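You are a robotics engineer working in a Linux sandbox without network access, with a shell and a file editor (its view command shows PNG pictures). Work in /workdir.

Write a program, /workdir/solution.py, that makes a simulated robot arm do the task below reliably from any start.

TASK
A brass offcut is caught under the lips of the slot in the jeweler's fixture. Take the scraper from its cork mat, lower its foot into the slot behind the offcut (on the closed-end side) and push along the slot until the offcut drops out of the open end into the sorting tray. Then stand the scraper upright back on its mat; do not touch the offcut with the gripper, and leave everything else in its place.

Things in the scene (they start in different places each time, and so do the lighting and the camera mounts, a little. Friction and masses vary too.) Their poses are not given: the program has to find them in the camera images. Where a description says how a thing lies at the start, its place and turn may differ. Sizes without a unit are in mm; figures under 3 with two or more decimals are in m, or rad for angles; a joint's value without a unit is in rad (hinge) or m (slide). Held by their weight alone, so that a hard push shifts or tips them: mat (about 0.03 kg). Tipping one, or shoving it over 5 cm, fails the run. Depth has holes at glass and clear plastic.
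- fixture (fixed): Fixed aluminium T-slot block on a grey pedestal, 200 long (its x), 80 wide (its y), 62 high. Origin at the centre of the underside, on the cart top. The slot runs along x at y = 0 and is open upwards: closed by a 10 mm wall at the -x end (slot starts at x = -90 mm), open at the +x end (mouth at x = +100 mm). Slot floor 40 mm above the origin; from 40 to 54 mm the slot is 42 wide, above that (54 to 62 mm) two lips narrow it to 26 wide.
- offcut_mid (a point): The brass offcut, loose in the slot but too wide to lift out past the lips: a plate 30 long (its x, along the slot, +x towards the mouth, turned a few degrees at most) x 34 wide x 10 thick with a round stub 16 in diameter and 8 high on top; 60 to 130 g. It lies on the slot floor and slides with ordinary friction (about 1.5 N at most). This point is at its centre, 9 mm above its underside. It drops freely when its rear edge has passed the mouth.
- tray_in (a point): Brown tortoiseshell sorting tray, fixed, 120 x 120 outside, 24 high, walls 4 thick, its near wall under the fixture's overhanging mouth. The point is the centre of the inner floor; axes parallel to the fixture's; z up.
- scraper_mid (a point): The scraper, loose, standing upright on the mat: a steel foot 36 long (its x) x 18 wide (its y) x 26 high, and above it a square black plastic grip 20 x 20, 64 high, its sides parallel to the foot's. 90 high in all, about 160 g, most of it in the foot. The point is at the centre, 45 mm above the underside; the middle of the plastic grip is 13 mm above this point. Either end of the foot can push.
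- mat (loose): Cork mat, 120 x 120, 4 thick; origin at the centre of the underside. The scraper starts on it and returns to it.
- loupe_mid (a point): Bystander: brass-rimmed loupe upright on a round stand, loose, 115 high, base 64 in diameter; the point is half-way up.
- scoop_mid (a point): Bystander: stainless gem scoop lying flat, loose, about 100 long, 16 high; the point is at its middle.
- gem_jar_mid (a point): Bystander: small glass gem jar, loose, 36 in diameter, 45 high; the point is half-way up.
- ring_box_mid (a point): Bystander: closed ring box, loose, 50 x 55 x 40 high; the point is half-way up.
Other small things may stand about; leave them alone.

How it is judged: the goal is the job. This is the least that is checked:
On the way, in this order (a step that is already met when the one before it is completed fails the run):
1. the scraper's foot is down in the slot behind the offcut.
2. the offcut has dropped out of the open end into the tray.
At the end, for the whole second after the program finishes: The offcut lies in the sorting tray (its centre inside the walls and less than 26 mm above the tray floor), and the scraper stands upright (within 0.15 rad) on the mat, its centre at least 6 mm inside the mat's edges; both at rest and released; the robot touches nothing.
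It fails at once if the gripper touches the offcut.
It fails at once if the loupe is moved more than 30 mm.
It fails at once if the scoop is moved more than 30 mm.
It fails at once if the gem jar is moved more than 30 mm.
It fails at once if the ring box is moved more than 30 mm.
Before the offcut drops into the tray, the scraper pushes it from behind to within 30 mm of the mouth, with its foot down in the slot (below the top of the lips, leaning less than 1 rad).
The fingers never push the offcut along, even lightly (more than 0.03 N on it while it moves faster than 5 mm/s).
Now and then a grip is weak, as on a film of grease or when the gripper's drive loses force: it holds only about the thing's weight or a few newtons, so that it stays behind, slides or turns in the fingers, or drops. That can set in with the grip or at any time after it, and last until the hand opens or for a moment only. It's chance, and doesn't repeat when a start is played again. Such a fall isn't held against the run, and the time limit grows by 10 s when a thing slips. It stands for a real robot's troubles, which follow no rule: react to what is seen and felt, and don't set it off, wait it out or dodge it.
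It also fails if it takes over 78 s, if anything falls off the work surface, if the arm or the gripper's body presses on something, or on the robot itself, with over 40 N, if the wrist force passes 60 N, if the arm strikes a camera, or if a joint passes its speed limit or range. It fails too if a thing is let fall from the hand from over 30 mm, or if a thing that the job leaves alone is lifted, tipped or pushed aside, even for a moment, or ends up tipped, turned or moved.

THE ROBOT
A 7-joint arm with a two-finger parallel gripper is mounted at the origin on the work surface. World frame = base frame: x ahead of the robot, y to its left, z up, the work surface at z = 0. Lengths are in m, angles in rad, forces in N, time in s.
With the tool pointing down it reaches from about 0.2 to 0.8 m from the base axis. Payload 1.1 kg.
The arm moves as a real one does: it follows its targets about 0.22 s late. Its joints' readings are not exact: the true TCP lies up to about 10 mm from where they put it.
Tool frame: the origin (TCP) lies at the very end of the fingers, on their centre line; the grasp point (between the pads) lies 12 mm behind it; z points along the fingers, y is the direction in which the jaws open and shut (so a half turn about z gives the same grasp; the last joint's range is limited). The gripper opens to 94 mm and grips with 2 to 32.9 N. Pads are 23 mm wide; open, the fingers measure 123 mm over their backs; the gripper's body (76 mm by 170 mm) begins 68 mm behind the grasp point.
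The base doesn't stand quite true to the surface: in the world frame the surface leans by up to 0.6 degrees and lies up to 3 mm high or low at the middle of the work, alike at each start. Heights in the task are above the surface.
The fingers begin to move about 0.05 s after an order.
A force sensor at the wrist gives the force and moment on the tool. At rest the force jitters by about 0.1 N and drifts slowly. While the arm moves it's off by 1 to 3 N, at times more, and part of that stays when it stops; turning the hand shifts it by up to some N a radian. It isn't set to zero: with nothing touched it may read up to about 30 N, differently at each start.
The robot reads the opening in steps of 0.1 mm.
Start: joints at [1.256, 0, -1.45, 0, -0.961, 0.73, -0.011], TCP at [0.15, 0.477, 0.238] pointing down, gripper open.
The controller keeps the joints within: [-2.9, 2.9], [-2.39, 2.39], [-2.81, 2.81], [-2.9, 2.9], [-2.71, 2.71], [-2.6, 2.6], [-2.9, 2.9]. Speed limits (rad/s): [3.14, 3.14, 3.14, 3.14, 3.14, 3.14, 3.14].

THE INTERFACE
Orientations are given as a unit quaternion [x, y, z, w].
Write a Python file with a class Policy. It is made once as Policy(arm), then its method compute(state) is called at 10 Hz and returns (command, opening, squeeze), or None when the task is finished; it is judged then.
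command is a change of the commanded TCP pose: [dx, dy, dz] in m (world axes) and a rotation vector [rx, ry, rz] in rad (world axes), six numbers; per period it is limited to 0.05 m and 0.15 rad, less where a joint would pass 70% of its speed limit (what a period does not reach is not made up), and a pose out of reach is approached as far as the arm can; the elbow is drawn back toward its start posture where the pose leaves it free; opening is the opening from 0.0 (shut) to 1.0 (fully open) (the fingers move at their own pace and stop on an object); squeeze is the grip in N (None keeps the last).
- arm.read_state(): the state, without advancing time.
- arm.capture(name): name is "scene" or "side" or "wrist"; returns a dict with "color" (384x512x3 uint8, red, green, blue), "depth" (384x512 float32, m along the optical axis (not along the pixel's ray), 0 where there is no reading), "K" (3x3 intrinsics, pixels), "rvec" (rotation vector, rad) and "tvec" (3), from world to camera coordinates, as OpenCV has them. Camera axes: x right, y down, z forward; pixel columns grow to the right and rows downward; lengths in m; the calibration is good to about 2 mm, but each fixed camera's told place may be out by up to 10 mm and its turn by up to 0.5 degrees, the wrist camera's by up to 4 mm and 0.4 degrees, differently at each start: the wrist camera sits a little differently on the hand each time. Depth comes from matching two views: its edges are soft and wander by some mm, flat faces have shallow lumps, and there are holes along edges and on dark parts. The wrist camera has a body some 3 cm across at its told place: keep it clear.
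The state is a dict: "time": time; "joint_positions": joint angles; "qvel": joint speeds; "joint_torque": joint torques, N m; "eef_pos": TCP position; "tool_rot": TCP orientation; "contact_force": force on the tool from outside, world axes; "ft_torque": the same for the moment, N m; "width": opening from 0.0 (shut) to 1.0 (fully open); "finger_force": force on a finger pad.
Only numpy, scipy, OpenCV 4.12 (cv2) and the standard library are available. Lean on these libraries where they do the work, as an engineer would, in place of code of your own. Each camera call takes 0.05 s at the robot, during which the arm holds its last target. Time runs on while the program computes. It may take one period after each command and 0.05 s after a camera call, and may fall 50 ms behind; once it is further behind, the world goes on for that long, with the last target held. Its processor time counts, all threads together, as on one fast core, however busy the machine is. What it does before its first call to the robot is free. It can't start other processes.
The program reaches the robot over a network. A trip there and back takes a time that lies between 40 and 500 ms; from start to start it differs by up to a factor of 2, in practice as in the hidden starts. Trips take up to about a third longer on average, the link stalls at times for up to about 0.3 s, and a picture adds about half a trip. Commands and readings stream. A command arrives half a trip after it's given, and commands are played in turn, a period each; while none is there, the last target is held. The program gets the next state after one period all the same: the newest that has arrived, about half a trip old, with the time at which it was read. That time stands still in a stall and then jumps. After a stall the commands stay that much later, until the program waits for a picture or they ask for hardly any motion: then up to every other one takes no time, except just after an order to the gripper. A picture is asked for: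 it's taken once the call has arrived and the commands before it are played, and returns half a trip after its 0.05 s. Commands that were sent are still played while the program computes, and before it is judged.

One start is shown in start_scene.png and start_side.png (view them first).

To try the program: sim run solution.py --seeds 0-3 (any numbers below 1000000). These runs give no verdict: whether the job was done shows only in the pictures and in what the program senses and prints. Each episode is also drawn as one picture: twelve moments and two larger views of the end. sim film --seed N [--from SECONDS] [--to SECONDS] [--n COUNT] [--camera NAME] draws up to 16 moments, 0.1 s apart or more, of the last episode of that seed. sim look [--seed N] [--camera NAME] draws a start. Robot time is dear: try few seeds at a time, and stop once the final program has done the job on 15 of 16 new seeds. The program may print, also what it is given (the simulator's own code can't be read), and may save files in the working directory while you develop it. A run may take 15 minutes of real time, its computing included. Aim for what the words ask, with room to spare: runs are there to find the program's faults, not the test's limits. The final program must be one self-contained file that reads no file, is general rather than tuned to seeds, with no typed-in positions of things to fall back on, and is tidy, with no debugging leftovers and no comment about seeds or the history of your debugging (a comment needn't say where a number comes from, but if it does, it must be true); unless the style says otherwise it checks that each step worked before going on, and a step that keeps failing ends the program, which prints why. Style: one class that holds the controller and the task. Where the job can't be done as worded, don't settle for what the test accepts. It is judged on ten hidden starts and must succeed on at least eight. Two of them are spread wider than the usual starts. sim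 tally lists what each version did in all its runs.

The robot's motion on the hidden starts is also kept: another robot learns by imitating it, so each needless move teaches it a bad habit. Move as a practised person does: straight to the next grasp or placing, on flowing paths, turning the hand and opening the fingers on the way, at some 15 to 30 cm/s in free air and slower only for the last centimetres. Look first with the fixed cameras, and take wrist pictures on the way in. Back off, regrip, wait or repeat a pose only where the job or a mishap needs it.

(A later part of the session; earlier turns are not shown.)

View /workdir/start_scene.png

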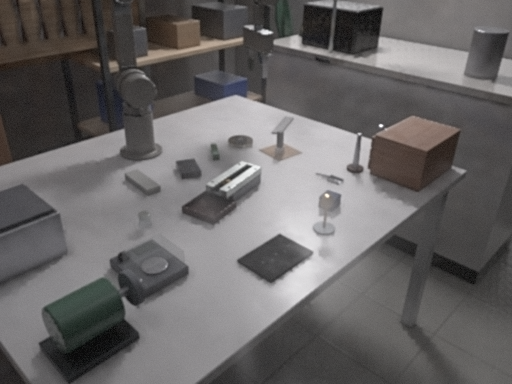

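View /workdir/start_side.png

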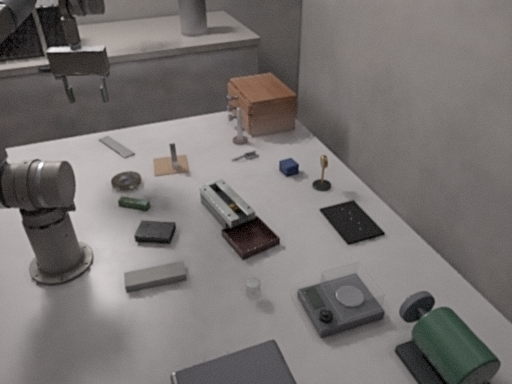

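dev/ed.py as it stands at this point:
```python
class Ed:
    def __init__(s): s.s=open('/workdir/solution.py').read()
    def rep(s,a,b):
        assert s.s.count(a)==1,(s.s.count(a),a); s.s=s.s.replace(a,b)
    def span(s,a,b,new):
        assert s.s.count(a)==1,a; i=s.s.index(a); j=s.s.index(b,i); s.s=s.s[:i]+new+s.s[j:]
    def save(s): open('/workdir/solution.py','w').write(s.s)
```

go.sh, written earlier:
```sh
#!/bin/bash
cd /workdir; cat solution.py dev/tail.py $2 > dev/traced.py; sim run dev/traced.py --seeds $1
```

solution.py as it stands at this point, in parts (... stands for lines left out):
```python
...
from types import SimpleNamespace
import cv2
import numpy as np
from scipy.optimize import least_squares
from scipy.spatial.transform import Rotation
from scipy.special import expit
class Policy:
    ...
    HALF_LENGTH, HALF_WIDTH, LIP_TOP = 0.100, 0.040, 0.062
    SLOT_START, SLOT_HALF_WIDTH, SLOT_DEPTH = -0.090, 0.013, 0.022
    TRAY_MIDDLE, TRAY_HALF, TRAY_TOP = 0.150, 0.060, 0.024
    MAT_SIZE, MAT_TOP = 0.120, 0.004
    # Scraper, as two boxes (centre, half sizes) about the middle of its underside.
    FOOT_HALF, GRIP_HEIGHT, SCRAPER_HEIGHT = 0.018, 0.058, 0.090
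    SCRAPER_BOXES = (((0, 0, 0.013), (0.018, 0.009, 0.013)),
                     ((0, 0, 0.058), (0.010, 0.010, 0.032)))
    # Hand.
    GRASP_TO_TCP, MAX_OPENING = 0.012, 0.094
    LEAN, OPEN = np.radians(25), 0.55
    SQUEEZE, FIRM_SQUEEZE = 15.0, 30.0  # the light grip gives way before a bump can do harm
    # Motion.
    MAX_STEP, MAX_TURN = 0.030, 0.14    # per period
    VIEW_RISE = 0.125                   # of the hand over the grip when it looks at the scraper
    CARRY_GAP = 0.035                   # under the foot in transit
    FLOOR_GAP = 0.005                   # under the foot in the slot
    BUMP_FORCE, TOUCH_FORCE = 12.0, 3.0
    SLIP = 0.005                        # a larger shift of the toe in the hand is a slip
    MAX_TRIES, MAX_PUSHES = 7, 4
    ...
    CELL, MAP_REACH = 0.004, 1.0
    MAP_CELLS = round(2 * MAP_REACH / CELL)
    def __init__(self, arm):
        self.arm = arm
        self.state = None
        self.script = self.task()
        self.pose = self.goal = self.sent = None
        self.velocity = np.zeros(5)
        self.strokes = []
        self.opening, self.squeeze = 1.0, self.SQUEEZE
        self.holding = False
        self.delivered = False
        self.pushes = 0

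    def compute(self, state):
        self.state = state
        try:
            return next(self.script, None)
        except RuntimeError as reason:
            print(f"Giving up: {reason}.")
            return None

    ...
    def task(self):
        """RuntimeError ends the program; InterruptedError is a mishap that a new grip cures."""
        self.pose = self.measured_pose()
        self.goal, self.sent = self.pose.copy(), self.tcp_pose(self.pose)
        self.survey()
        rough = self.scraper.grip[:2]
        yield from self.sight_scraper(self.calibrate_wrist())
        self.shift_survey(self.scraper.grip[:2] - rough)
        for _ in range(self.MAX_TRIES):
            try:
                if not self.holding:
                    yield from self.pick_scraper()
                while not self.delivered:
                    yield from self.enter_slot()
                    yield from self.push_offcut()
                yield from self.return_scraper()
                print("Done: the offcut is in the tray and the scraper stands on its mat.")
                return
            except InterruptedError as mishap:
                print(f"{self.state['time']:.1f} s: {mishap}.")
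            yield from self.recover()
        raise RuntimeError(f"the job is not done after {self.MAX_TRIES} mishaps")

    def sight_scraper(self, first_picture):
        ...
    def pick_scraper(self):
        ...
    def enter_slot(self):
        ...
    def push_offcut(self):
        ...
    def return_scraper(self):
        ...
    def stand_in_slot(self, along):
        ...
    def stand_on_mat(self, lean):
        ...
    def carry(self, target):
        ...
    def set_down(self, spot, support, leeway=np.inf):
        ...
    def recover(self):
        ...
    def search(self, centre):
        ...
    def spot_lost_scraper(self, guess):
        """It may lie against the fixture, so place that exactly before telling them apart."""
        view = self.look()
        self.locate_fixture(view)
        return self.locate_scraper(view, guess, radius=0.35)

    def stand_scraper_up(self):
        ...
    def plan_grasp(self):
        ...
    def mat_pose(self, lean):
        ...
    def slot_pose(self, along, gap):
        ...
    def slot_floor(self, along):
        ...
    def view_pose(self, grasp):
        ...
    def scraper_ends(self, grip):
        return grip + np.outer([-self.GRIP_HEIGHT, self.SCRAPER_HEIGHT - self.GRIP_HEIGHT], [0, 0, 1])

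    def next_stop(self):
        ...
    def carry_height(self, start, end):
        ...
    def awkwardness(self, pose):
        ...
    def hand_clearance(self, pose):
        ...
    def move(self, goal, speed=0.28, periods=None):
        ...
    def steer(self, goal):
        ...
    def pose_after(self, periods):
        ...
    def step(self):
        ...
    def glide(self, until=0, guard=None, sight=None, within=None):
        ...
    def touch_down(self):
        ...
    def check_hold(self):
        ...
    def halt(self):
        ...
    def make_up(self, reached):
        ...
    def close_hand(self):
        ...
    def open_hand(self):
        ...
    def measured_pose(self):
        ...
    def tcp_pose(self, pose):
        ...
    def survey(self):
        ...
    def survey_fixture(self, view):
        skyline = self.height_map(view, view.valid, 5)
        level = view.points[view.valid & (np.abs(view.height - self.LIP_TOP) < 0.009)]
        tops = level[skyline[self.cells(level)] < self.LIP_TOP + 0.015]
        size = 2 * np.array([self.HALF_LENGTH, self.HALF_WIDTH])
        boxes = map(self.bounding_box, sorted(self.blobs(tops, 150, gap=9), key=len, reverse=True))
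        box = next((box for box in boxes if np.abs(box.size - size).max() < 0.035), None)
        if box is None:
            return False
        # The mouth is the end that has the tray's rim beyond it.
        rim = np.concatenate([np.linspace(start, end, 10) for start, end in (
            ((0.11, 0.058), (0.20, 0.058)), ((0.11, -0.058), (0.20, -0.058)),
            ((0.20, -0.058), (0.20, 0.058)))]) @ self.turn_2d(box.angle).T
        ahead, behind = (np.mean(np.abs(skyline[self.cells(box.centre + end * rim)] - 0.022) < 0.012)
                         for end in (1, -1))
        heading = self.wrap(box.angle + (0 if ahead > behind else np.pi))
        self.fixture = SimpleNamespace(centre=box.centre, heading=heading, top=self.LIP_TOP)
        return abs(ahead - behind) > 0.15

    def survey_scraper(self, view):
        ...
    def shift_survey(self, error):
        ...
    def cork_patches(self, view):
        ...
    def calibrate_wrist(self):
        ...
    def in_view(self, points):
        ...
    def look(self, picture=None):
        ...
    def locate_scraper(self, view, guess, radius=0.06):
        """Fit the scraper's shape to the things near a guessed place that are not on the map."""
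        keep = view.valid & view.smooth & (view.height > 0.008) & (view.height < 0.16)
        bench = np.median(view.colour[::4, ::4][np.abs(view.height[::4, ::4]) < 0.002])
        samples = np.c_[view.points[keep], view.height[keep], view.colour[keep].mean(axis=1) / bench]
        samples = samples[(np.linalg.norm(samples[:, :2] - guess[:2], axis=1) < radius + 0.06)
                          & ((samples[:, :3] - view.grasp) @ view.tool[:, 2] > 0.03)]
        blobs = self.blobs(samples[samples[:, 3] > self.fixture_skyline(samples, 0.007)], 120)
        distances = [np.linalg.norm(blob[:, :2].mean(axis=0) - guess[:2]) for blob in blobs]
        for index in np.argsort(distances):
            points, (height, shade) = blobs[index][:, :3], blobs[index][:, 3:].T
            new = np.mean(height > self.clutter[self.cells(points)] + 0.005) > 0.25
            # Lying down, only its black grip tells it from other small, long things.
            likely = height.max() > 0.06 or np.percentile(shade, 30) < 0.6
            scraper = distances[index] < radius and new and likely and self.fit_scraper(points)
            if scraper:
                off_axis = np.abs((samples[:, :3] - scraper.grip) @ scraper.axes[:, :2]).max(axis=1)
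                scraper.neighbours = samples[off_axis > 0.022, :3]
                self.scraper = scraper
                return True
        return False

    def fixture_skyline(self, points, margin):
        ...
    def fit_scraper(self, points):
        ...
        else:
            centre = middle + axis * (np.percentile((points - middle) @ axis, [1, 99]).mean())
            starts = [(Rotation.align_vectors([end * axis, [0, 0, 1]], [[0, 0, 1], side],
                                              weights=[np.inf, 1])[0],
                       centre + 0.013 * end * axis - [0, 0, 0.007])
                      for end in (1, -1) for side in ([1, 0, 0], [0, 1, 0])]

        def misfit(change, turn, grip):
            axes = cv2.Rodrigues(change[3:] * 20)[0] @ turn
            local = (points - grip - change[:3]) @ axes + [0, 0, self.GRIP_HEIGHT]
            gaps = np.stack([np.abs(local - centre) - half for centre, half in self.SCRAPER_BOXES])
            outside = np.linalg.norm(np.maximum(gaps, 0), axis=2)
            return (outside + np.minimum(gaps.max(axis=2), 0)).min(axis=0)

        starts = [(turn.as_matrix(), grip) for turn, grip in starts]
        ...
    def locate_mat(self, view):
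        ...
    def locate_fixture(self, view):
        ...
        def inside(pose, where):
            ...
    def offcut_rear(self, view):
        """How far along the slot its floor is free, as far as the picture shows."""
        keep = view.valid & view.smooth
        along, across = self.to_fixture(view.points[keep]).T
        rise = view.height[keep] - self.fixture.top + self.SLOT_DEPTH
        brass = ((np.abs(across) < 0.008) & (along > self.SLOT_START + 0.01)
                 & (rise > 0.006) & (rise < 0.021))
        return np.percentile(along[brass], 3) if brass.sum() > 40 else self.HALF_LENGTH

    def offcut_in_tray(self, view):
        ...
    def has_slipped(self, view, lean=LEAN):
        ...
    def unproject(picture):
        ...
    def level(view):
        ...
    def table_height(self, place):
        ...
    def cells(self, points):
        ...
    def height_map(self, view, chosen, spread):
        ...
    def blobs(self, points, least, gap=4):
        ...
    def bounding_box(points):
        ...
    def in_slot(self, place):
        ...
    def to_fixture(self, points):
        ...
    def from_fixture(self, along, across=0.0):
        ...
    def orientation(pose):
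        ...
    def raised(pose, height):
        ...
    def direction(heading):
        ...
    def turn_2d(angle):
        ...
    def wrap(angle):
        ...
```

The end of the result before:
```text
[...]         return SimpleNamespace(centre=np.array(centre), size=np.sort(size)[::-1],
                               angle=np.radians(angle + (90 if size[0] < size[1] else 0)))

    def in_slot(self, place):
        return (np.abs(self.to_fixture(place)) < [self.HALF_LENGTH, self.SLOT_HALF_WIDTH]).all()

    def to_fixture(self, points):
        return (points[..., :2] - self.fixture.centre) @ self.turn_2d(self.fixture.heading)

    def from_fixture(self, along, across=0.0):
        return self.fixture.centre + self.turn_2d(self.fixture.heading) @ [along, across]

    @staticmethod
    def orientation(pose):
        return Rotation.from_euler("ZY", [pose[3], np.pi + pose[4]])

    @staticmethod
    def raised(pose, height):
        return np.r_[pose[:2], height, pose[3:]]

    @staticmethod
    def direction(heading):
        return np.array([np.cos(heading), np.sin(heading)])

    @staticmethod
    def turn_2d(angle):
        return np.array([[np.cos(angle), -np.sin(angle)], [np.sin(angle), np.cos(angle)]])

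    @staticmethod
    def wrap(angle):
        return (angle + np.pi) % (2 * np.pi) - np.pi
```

```bash
cd /workdir/dev; python3 - <<'E'
from ed import Ed
e=Ed()
e.rep("15.0, 30.0  # the light grip gives way before a bump can do harm","15.0, 30.0  # N; the firm grip is for a fallen or slipping scraper")
e.rep("12.0, 3.0\n","12.0, 3.0  # N\n")
e.span('''        self.pose = self.goal = self.sent = None''','''    def compute''','''        # Controller: the commanded pose, where it is bound, and the TCP pose last sent.
        self.pose = self.goal = self.sent = None
        self.velocity = np.zeros(5)
        self.strokes = []
        self.opening, self.squeeze = 1.0, self.SQUEEZE
        # Wrist camera, relative to the grasp point.
        self.camera_error = self.camera_axes = self.camera_place = None
        self.intrinsics = self.sill = None
        # What has been seen, and how far the job has come.
        self.table = self.clutter = self.fixture = self.mat = self.scraper = self.toe = None
        self.holding = self.delivered = False
        self.pushes = 0

''')
e.rep("InterruptedError is a mishap that a new grip cures","InterruptedError is a mishap to recover from")
e.rep('''        return self.locate_scraper(view, guess, radius=0.35)
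''','''        found = self.locate_scraper(view, guess, radius=0.35)
        if found and self.pushes and self.in_slot(self.scraper.grip):
            self.delivered = self.delivered or self.offcut_in_tray(view)
        return found
''')
e.rep('''        """It may lie against the fixture, so place that exactly before telling them apart."""''','''        """Look for it widely. It may lie against the fixture, so that is located first."""''')
e.rep('''        return grip + np.outer([-self.GRIP_HEIGHT, self.SCRAPER_HEIGHT - self.GRIP_HEIGHT], [0, 0, 1])''','''        """Bottom and top of a scraper that stands with its grip at this place."""
        return grip + np.array([[0, 0, 0], [0, 0, self.SCRAPER_HEIGHT]]) - [0, 0, self.GRIP_HEIGHT]''')
e.rep('''        ahead, behind = (np.mean(np.abs(skyline[self.cells(box.centre + end * rim)] - 0.022) < 0.012)
                         for end in (1, -1))
''','''        heights = skyline[self.cells(box.centre + np.stack([rim, -rim]))]
        ahead, behind = np.mean(np.abs(heights - 0.022) < 0.012, axis=1)
''')
e.rep('''        samples = np.c_[view.points[keep], view.height[keep], view.colour[keep].mean(axis=1) / bench]
''','''        shades = view.colour[keep].mean(axis=1) / bench
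        samples = np.c_[view.points[keep], view.height[keep], shades]
''')
e.rep('''        def misfit(change, turn, grip):
''','''        def misfit(change, turn, grip):
            """Distances of the points from the surface; turns are scaled to compare with shifts."""
''')
e.rep('''        """How far along the slot its floor is free, as far as the picture shows."""''','''        """Where along the slot the offcut begins; the mouth, if it is beyond the picture."""''')
e.save()
E
awk 'length>100{print FILENAME": "FNR}' ../solution.py; sed -n 305,625p ../solution.py; ./go.sh 18 dev/f_fast.py;  ./go.sh 22 dev/f_fastback.py
```

```text
        if not scraper.upright and abs(scraper.axes[2, 0]) < abs(jaws[2]):
            jaws = scraper.axes[:, 0]
        bearing = np.arctan2(scraper.grip[1], scraper.grip[0])
        options = []
        for side in (-np.pi / 2, np.pi / 2):
            heading = bearing + self.wrap(np.arctan2(jaws[1], jaws[0]) + side - bearing)
            slant = np.arctan2(scraper.axes[:2, 2] @ self.direction(heading), scraper.axes[2, 2])
            # The more the hand leans with a fallen scraper, the less it must to stand it up.
            leans = [np.clip(slant, -most, most) for most in (0.7, 0.45)]
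            for lean in [self.LEAN] if scraper.upright else leans:
                pose = np.r_[scraper.grip, heading, lean]
                pose[2] = max(pose[2], self.table_height(pose) + 0.019)
                onward = self.fixture.heading if scraper.upright else heading
                cost = abs(heading - self.pose[3]) + abs(onward - heading) - abs(lean)
                options.append((cost + self.awkwardness(pose), slant, pose))
        _, scraper.lean, pose = min(options, key=lambda option: option[0])
        offsets = scraper.neighbours - pose[:3]
        beside = (np.abs(offsets[:, :2] @ self.turn_2d(pose[3])) < [0.025, 0.042]).all(axis=1)
        if self.hand_clearance(pose) < 0 or np.sum(beside & (offsets[:, 2] > -0.017)) > 50:
            raise RuntimeError("there is no room for the hand round the scraper")
        return pose

    def mat_pose(self, lean):
        """The pose that holds the scraper over the middle of the mat, with least turning."""
        contact = self.table_height(self.mat) + self.MAT_TOP + self.GRIP_HEIGHT
        poses = [np.r_[self.mat, contact, self.goal[3] + turn, lean]
                 for turn in np.radians(np.arange(-180, 181, 15))]
        best = min(poses, key=lambda pose: abs(pose[3] - self.goal[3]) + self.awkwardness(pose))
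        return self.raised(best, contact + self.LIP_TOP + self.CARRY_GAP - self.MAT_TOP)

    def slot_pose(self, along, gap):
        """The pose that holds the foot at a place along the slot, a gap above its floor."""
        toe = self.from_fixture(along + self.FOOT_HALF)
        grasp = toe - self.turn_2d(self.fixture.heading) @ self.toe[:2]
        height = self.slot_floor(along) + gap - self.toe[2]
        return np.r_[grasp, height, self.fixture.heading, self.LEAN]

    def slot_floor(self, along):
        return self.table_height(self.from_fixture(along)) + self.fixture.top - self.SLOT_DEPTH

    def view_pose(self, grasp):
        """The pose on the way down to a grasp from which the camera sees the whole scraper."""
        back = 0.015 + 0.12 * (self.LEAN - grasp[4])
        return grasp + np.r_[-back * self.direction(grasp[3]), self.VIEW_RISE, 0, 0]

    def scraper_ends(self, grip):
        """Bottom and top of a scraper that stands with its grip at this place."""
        return grip + np.array([[0, 0, 0], [0, 0, self.SCRAPER_HEIGHT]]) - [0, 0, self.GRIP_HEIGHT]

    def next_stop(self):
        return self.mat if self.delivered else self.from_fixture(self.SLOT_START)

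    def carry_height(self, start, end):
        """Height of the grasp point at which the foot clears the bench between two places."""
        path = np.linspace(start[:2], end[:2], 40)
        band = path[:, None] + 0.025 * np.array([[0, 0], [1, 0], [-1, 0], [0, 1], [0, -1]])
        tallest = max(self.LIP_TOP, self.clutter[self.cells(band)].max() - 0.010)
        return self.table_height(path[20]) + tallest + self.CARRY_GAP + self.GRIP_HEIGHT

    def awkwardness(self, pose):
        """A cost for poses near the limits of the last joint or of reach, or close to things."""
        twist = abs(pose[3] - np.arctan2(pose[1], pose[0]))
        wrist = pose[:2] + 0.3 * np.sin(pose[4]) * self.direction(pose[3])
        excess = [twist - 2.3, np.linalg.norm(wrist) - 0.79, 0.02 - self.hand_clearance(pose)]
        return np.maximum(excess, 0) @ [20, 200, 500]

    def hand_clearance(self, pose):
        """Least height of the gripper's body and the camera over the things on the bench."""
        body = np.mgrid[-0.038:0.039:0.019, -0.085:0.086:0.017, -0.15:-0.06:0.041].reshape(3, -1)
        camera = np.mgrid[-0.085:-0.04:0.02, -0.02:0.021:0.02, -0.15:-0.09:0.028].reshape(3, -1)
        points = self.orientation(pose).apply(np.c_[body, camera].T) + pose[:3]
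        return (points[:, 2] - self.table_height(points) - self.clutter[self.cells(points)]).min()

    # ------------------------------------------------------------ controller

    def move(self, goal, speed=0.28, periods=None):
        """Add a smooth stroke to a goal. Strokes that overlap in time add up to one curve."""
        change = goal - self.goal
        if periods is None:
            travel = 1.5 * np.linalg.norm(change[:3]) / (0.1 * speed)
            turning = 1.3 * np.linalg.norm(change[3:]) / self.MAX_TURN
            periods = max(travel + 2, turning + 2, 4)
        self.strokes.append(SimpleNamespace(change=change, length=periods, left=periods, run_up=0))
        self.goal = np.array(goal, float)

    def steer(self, goal):
        """Head for a new goal in place of the old one, keeping the speed that leads there."""
        self.strokes, self.goal = [], self.pose.copy()
        self.move(goal)
        stroke = self.strokes[0]
        stroke.run_up = np.clip(self.velocity * stroke.length, np.minimum(2 * stroke.change, 0),
                                np.maximum(2 * stroke.change, 0))

    def pose_after(self, periods):
        pose = self.goal.copy()
        for stroke in self.strokes:
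            rest = max(stroke.left - periods, 0) / stroke.length
            pose -= rest ** 2 * (stroke.change * (3 - 2 * rest) - stroke.run_up * (1 - rest))
        return pose

    def step(self):
        """The next command. The strokes' clock slows where they would be too fast."""
        change = self.pose_after(1) - self.pose
        clock = 1 / max(1, np.linalg.norm(change[:3]) / self.MAX_STEP,
                        np.linalg.norm(change[3:]) / self.MAX_TURN)
        pose = self.pose_after(clock)
        for stroke in self.strokes:
            stroke.left -= clock
        self.strokes = [stroke for stroke in self.strokes if stroke.left > 1e-6]
        self.velocity, self.pose = pose - self.pose, pose
        (last_tcp, last_turn), (tcp, turn) = self.sent, self.tcp_pose(pose)
        self.sent = tcp, turn
        command = np.r_[tcp - last_tcp, (turn * last_turn.inv()).as_rotvec()]
        return command, self.opening, self.squeeze

    def glide(self, until=0, guard=None, sight=None, within=None):
        """Play the strokes until some periods before their end.

        guard: a change of force that counts as a bump. sight: stop once these points are in
        the wrist camera's view. within: go on until the arm itself is this close to its goal.
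        """
        baseline = np.array(self.state["contact_force"])
        waited = 0
        while True:
            if not any(stroke.left > until for stroke in self.strokes):
                miss = self.goal - self.measured_pose()
                if within is None or np.linalg.norm(miss * [1, 1, 1, 0.1, 0.1]) < within:
                    return
                waited += 1
                if waited > 30:
                    raise RuntimeError("the arm does not reach its goal")
                if waited % 10 == 0 and np.abs(self.state["qvel"]).max() < 0.05:
                    self.make_up(self.measured_pose())
            elif sight is not None and self.in_view(sight):
                return
            yield self.step()
            self.check_hold()
            if guard and np.linalg.norm(self.state["contact_force"] - baseline) > guard:
                self.halt()
                raise InterruptedError("the hand met something on its way")

    def touch_down(self):
        """Finish a descent: it ends when the foot is felt to land, or at its goal."""
        baseline = self.state["contact_force"][2]
        for _ in range(12):
            yield self.step()
            above = self.measured_pose()[2] - self.goal[2]
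            # While the arm still moves fast, its force reading is less to be trusted.
            if self.state["contact_force"][2] - baseline > self.TOUCH_FORCE * (1 + (above > 0.008)):
                self.halt()
                return
            if not self.strokes and above < 0.0025:
                return

    def check_hold(self):
        """Tighten a grip that is felt to weaken; stop if the fingers have shut on nothing."""
        if not self.holding:
            return
        if self.state["width"] * self.MAX_OPENING < 0.012:
            self.holding = False
            here = self.measured_pose()
            self.scraper.grip = self.raised(here, self.table_height(here) + self.GRIP_HEIGHT)[:3]
            self.halt()
            raise InterruptedError("the scraper left the fingers")
        if self.state["finger_force"] < self.SQUEEZE / 2:
            self.squeeze = self.FIRM_SQUEEZE

    def halt(self):
        """Drop the strokes and bring the target back to where the arm is."""
        self.strokes, self.goal = [], self.pose.copy()
        self.move(self.measured_pose(), periods=1)

    def make_up(self, reached):
        """The arm has come to rest short of its goal: go on from where it is."""
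        goal = self.goal
        self.pose, self.goal, self.sent = reached, reached.copy(), self.tcp_pose(reached)
        self.move(goal)

    def close_hand(self):
        self.opening = 0.0
        self.squeeze = self.SQUEEZE if self.scraper.upright else self.FIRM_SQUEEZE
        for _ in range(15):
            last = self.state["width"]
            yield self.step()
            width = self.state["width"] * self.MAX_OPENING
            if width < 0.012:
                break
            if width < 0.024 and self.state["finger_force"] > 0 and (
                    self.state["finger_force"] > self.SQUEEZE / 2 or self.state["width"] == last):
                self.holding = True
                return
        raise InterruptedError("the fingers did not close on the grip")

    def open_hand(self):
        self.opening, self.holding = self.OPEN, False
        for _ in range(15):
            if self.state["width"] * self.MAX_OPENING > 0.026:
                return
            yield self.step()
        raise RuntimeError("the fingers do not open")

    def measured_pose(self):
        turn = Rotation.from_quat(self.state["tool_rot"])
        across, along = turn.apply([0, 1, 0]), turn.apply([0, 0, 1])
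        heading = np.arctan2(-across[0], across[1])
        if self.pose is not None:
            heading = self.pose[3] + self.wrap(heading - self.pose[3])
        lean = np.arctan2(-along[:2] @ self.direction(heading), -along[2])
        return np.r_[self.state["eef_pos"] - self.GRASP_TO_TCP * along, heading, lean]

    def tcp_pose(self, pose):
        turn = self.orientation(pose)
        return pose[:3] + turn.apply([0, 0, self.GRASP_TO_TCP]), turn

    # ------------------------------------------------------------ perception

    def survey(self):
        """Rough places of the fixture, the mat and the scraper, and a map of what to avoid."""
        for camera in ("side", "scene"):
            view = self.unproject(self.arm.capture(camera))
            reach = np.linalg.norm(view.points[..., :2], axis=-1)
            view.valid &= (reach < self.MAP_REACH - 0.02) & (view.points[..., 0] > -0.1)
            self.level(view)
            view.valid &= (view.height > -0.02) & (view.height < 0.2)
            if self.survey_fixture(view) and self.survey_scraper(view):
                return
        raise RuntimeError("the fixed cameras do not show the fixture and the scraper on its mat")

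    def survey_fixture(self, view):
        skyline = self.height_map(view, view.valid, 5)
        level = view.points[view.valid & (np.abs(view.height - self.LIP_TOP) < 0.009)]
        tops = level[skyline[self.cells(level)] < self.LIP_TOP + 0.015]
        size = 2 * np.array([self.HALF_LENGTH, self.HALF_WIDTH])
        boxes = map(self.bounding_box, sorted(self.blobs(tops, 150, gap=9), key=len, reverse=True))
        box = next((box for box in boxes if np.abs(box.size - size).max() < 0.035), None)
        if box is None:
            return False
        # The mouth is the end that has the tray's rim beyond it.
        rim = np.concatenate([np.linspace(start, end, 10) for start, end in (
            ((0.11, 0.058), (0.20, 0.058)), ((0.11, -0.058), (0.20, -0.058)),
            ((0.20, -0.058), (0.20, 0.058)))]) @ self.turn_2d(box.angle).T
        heights = skyline[self.cells(box.centre + np.stack([rim, -rim]))]
        ahead, behind = np.mean(np.abs(heights - 0.022) < 0.012, axis=1)
        heading = self.wrap(box.angle + (0 if ahead > behind else np.pi))
        self.fixture = SimpleNamespace(centre=box.centre, heading=heading, top=self.LIP_TOP)
        return abs(ahead - behind) > 0.15

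    def survey_scraper(self, view):
        off_fixture = (np.abs(self.to_fixture(view.points)) > [0.115, 0.055]).any(axis=-1)
        tall = view.valid & off_fixture & (view.height > 0.04) & (view.height < 0.1)
        for mat in self.cork_patches(view):
            is_tray = np.linalg.norm(mat.centre - self.from_fixture(self.TRAY_MIDDLE)) < 0.06
            grip = tall & (np.linalg.norm(view.points[..., :2] - mat.centre, axis=-1) < 0.075)
            if not is_tray and grip.sum() >= 10:
                break
        else:
            return False
        place = np.median(view.points[grip][:, :2], axis=0)
        self.mat = mat.centre
        self.scraper = SimpleNamespace(grip=np.r_[place, self.MAT_TOP + self.GRIP_HEIGHT])
        # The map leaves out the scraper, and the depth smear round it and round the fixture.
        near = np.linalg.norm(view.points[..., :2] - place, axis=-1) < 0.035
        raised = view.valid & (view.height > 0.009)
        fixed = view.height < self.fixture_skyline(view.points, 0.005)
        smear = cv2.dilate(np.uint8(raised & (near | fixed)), np.ones((9, 9))) > 0
        self.clutter = self.height_map(view, raised & (fixed | ~smear), 9)
        return True

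    def shift_survey(self, error):
        """Take out the fixed camera's error, as the wrist camera found it at the scraper."""
        error = np.clip(error, -0.02, 0.02)
        self.fixture.centre = self.fixture.centre + error
        self.mat = self.mat + error
        self.clutter = np.roll(self.clutter, np.round(error / self.CELL).astype(int), axis=(0, 1))

    def cork_patches(self, view):
        """Flat, warm-coloured patches about as large as the mat, the likeliest first."""
        flat = view.valid & (view.height < 0.012)
        colour = view.colour[flat]
        warmth = (colour[:, 0] - colour[:, 2]) / (colour.sum(axis=1) + 30)
        cork = view.points[flat][warmth > np.median(warmth) + 0.04]
        boxes = [self.bounding_box(blob) for blob in self.blobs(cork, 100)]
        boxes = [box for box in boxes if np.abs(box.size - self.MAT_SIZE).max() < 0.05]
        return sorted(boxes, key=lambda box: np.abs(box.size - self.MAT_SIZE).sum())

    def calibrate_wrist(self):
        """With the arm at rest and the hand open, find the camera's offset from the fingers.

        Returns the picture it took.
        """
        picture = self.arm.capture("wrist")
        view = self.unproject(picture)
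        tool = Rotation.from_quat(self.state["tool_rot"]).as_matrix()
        grasp = self.measured_pose()[:3]
        points = (view.points[view.valid & view.smooth] - grasp) @ tool
        pads = points[(np.abs(points - [0, 0, -0.025]) < [0.025, 0.075, 0.022]).all(axis=1)]
        left, right = pads[pads[:, 1] > 0], pads[pads[:, 1] < 0]
        if min(len(left), len(right)) < 100:
            raise RuntimeError("the wrist camera does not see the fingers")
        self.camera_error = np.array([
            np.percentile(pads[:, 0], [10, 98]).mean() - 0.001,
            (np.percentile(left[:, 1], 3) + np.percentile(right[:, 1], 97)) / 2, 0])
        self.camera_axes = tool.T @ view.axes
        self.camera_place = (view.origin - grasp) @ tool - self.camera_error
        self.intrinsics = np.asarray(picture["K"])
        # For each column of the picture, the row at which the hand begins to hide the bench.
        hand = view.valid & (picture["depth"] < 0.18)
        hand[-1] = True
        self.sill = cv2.erode(np.float32(hand.argmax(axis=0))[None], np.ones((1, 41)))[0]
        self.table = self.level(view)
        return picture

    def in_view(self, points):
        """Whether a wrist picture taken now, with the arm's lag, would show these points."""
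        pose = self.pose - 1.5 * self.velocity
        local = self.orientation(pose).inv().apply(points - pose[:3]) - self.camera_place
        pixels = local @ self.camera_axes @ self.intrinsics.T
        return all(0 < w and 40 < u / w < len(self.sill) - 40
                   and 15 < v / w < self.sill[int(u / w)] - 20 for u, v, w in pixels)

    def look(self, picture=None):
seed 18: ran (27.31 s)
  peaks (forces smoothed over 0.04 s; joint_speed as a share of its limit): {'wrist_N': 5.21, 'joint_speed': 0.65}
  printed:
    1.6 scraper True (array([0.401 , 0.1948, 0.063 ]), 113, array([ 0.0017, -0.0001,  1.    ]))
    3.0 scraper True (array([0.4039, 0.2007, 0.0629]), 112, array([0.054 , 0.0074, 0.9985]))
    5.6 toe [ 17.5  -0.4 -58.5] False
    FAULT at 6.4
    6.9 s: the scraper left the fingers.
    7.8 fixture False [ 0.5621 -0.0131] -1.823 rear 0.100
    7.8 scraper True (array([0.5541, 0.1734, 0.0095]), 104, array([0.9685, 0.2483, 0.0173]))
    9.5 scraper True (array([0.5554, 0.1714, 0.0099]), 105, array([0.9666, 0.2556, 0.0162]))
    12.0 s: the scraper left the fingers.
    13.5 fixture True [ 0.5628 -0.0123] -1.821 rear 0.003
    13.5 scraper True (array([0.6046, 0.1816, 0.0086]), 102, array([0.9786, 0.2048, 0.0189]))
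    13.7 scraper True (array([0.6041, 0.1827, 0.0085]), 101, array([0.9805, 0.1954, 0.0192]))
    18.5 toe [ 18.   0. -58.] True
    20.3 s: the scraper was lying down and now stands on its mat.
    Giving up: the arm does not reach its goal.
    r026 pick_scraper@1.6 close_hand@4.7 enter_slot@5.6 recover@6.9 open_hand@6.9 pick_scraper@7.8 close_hand@10.9 stand_scraper_up@11.3 recover@12.0 open_hand@12.0 pick_scraper@13.5 close_hand@15.2 stand_scraper_up@15.6 set_down@18.5 recover@20.3 open_hand@20.3
seed 18 drawn, picture: /workdir/pics/film_37_18.png
1 run
seed 22: ran (29.37 s)
  peaks (forces smoothed over 0.04 s; joint_speed as a share of its limit): {'wrist_N': 7.54, 'joint_speed': 0.43}
  printed:
    1.6 scraper True (array([0.4319, 0.2138, 0.0585]), 138, array([ 0.0178, -0.0008,  0.9998]))
    2.7 scraper True (array([0.43  , 0.2171, 0.059 ]), 136, array([0.023 , 0.0018, 0.9997]))
    5.0 toe [ 17.2   0.3 -58.4] False
    6.4 fixture True [ 0.4801 -0.0097] -1.475 rear -0.023
    6.4 toe [ 16.9   0.3 -58.9] False
       tray True mouth 98.1 lateral -0.5 track -2.7..1.3 floor dz 0.1
    10.2 toe [ 16.6   0.5 -59.2] False
    FAULT at 11.5
    11.9 toe [ 16.6   0.5 -59.2] True
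    12.2 s: the scraper left the fingers.
    13.1 fixture False [ 0.4801 -0.0097] -1.475 rear 0.100
    13.1 scraper True (array([0.479 , 0.1761, 0.012 ]), 14, array([-0.2347,  0.9639,  0.1261]))
    14.0 scraper True (array([0.4785, 0.1737, 0.0109]), 18, array([-0.3036,  0.945 ,  0.1217]))
    18.4 toe [  3.2   0.2 -62.5] True
    20.0 s: the scraper was lying down and now stands on its mat.
    21.5 fixture False [ 0.4801 -0.0097] -1.475 rear 0.100
    21.5 scraper True (array([0.4586, 0.2182, 0.059 ]), 49, array([ 0.0005, -0.0244,  0.9997]))
    22.8 scraper True (array([0.4592, 0.2172, 0.0587]), 50, array([ 0.0148, -0.002 ,  0.9999]))
    25.2 toe [ 17.1  -0.4 -58.8] False
    25.4 toe [ 16.7  -0.6 -59. ] False
    27.8 scraper True (array([0.4726, 0.2157, 0.0583]), 52, array([-0.0095,  0.0131,  0.9999]))
    Done: the offcut is in the tray and the scraper stands on its mat.
    r027 pick_scraper@1.6 close_hand@4.1 enter_slot@5.0 push_offcut@7.7 return_scraper@10.2 set_down@11.9 recover@12.2 open_hand@12.2 pick_scraper@13.1 close_hand@15.9 stand_scraper_up@16.4 set_down@18.4 recover@20.0 open_hand@20.0 pick_scraper@21.5 close_hand@24.3 return_scraper@25.2 set_down@25.4
seed 22 drawn, picture: /workdir/pics/film_38_22.png
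1 run
```

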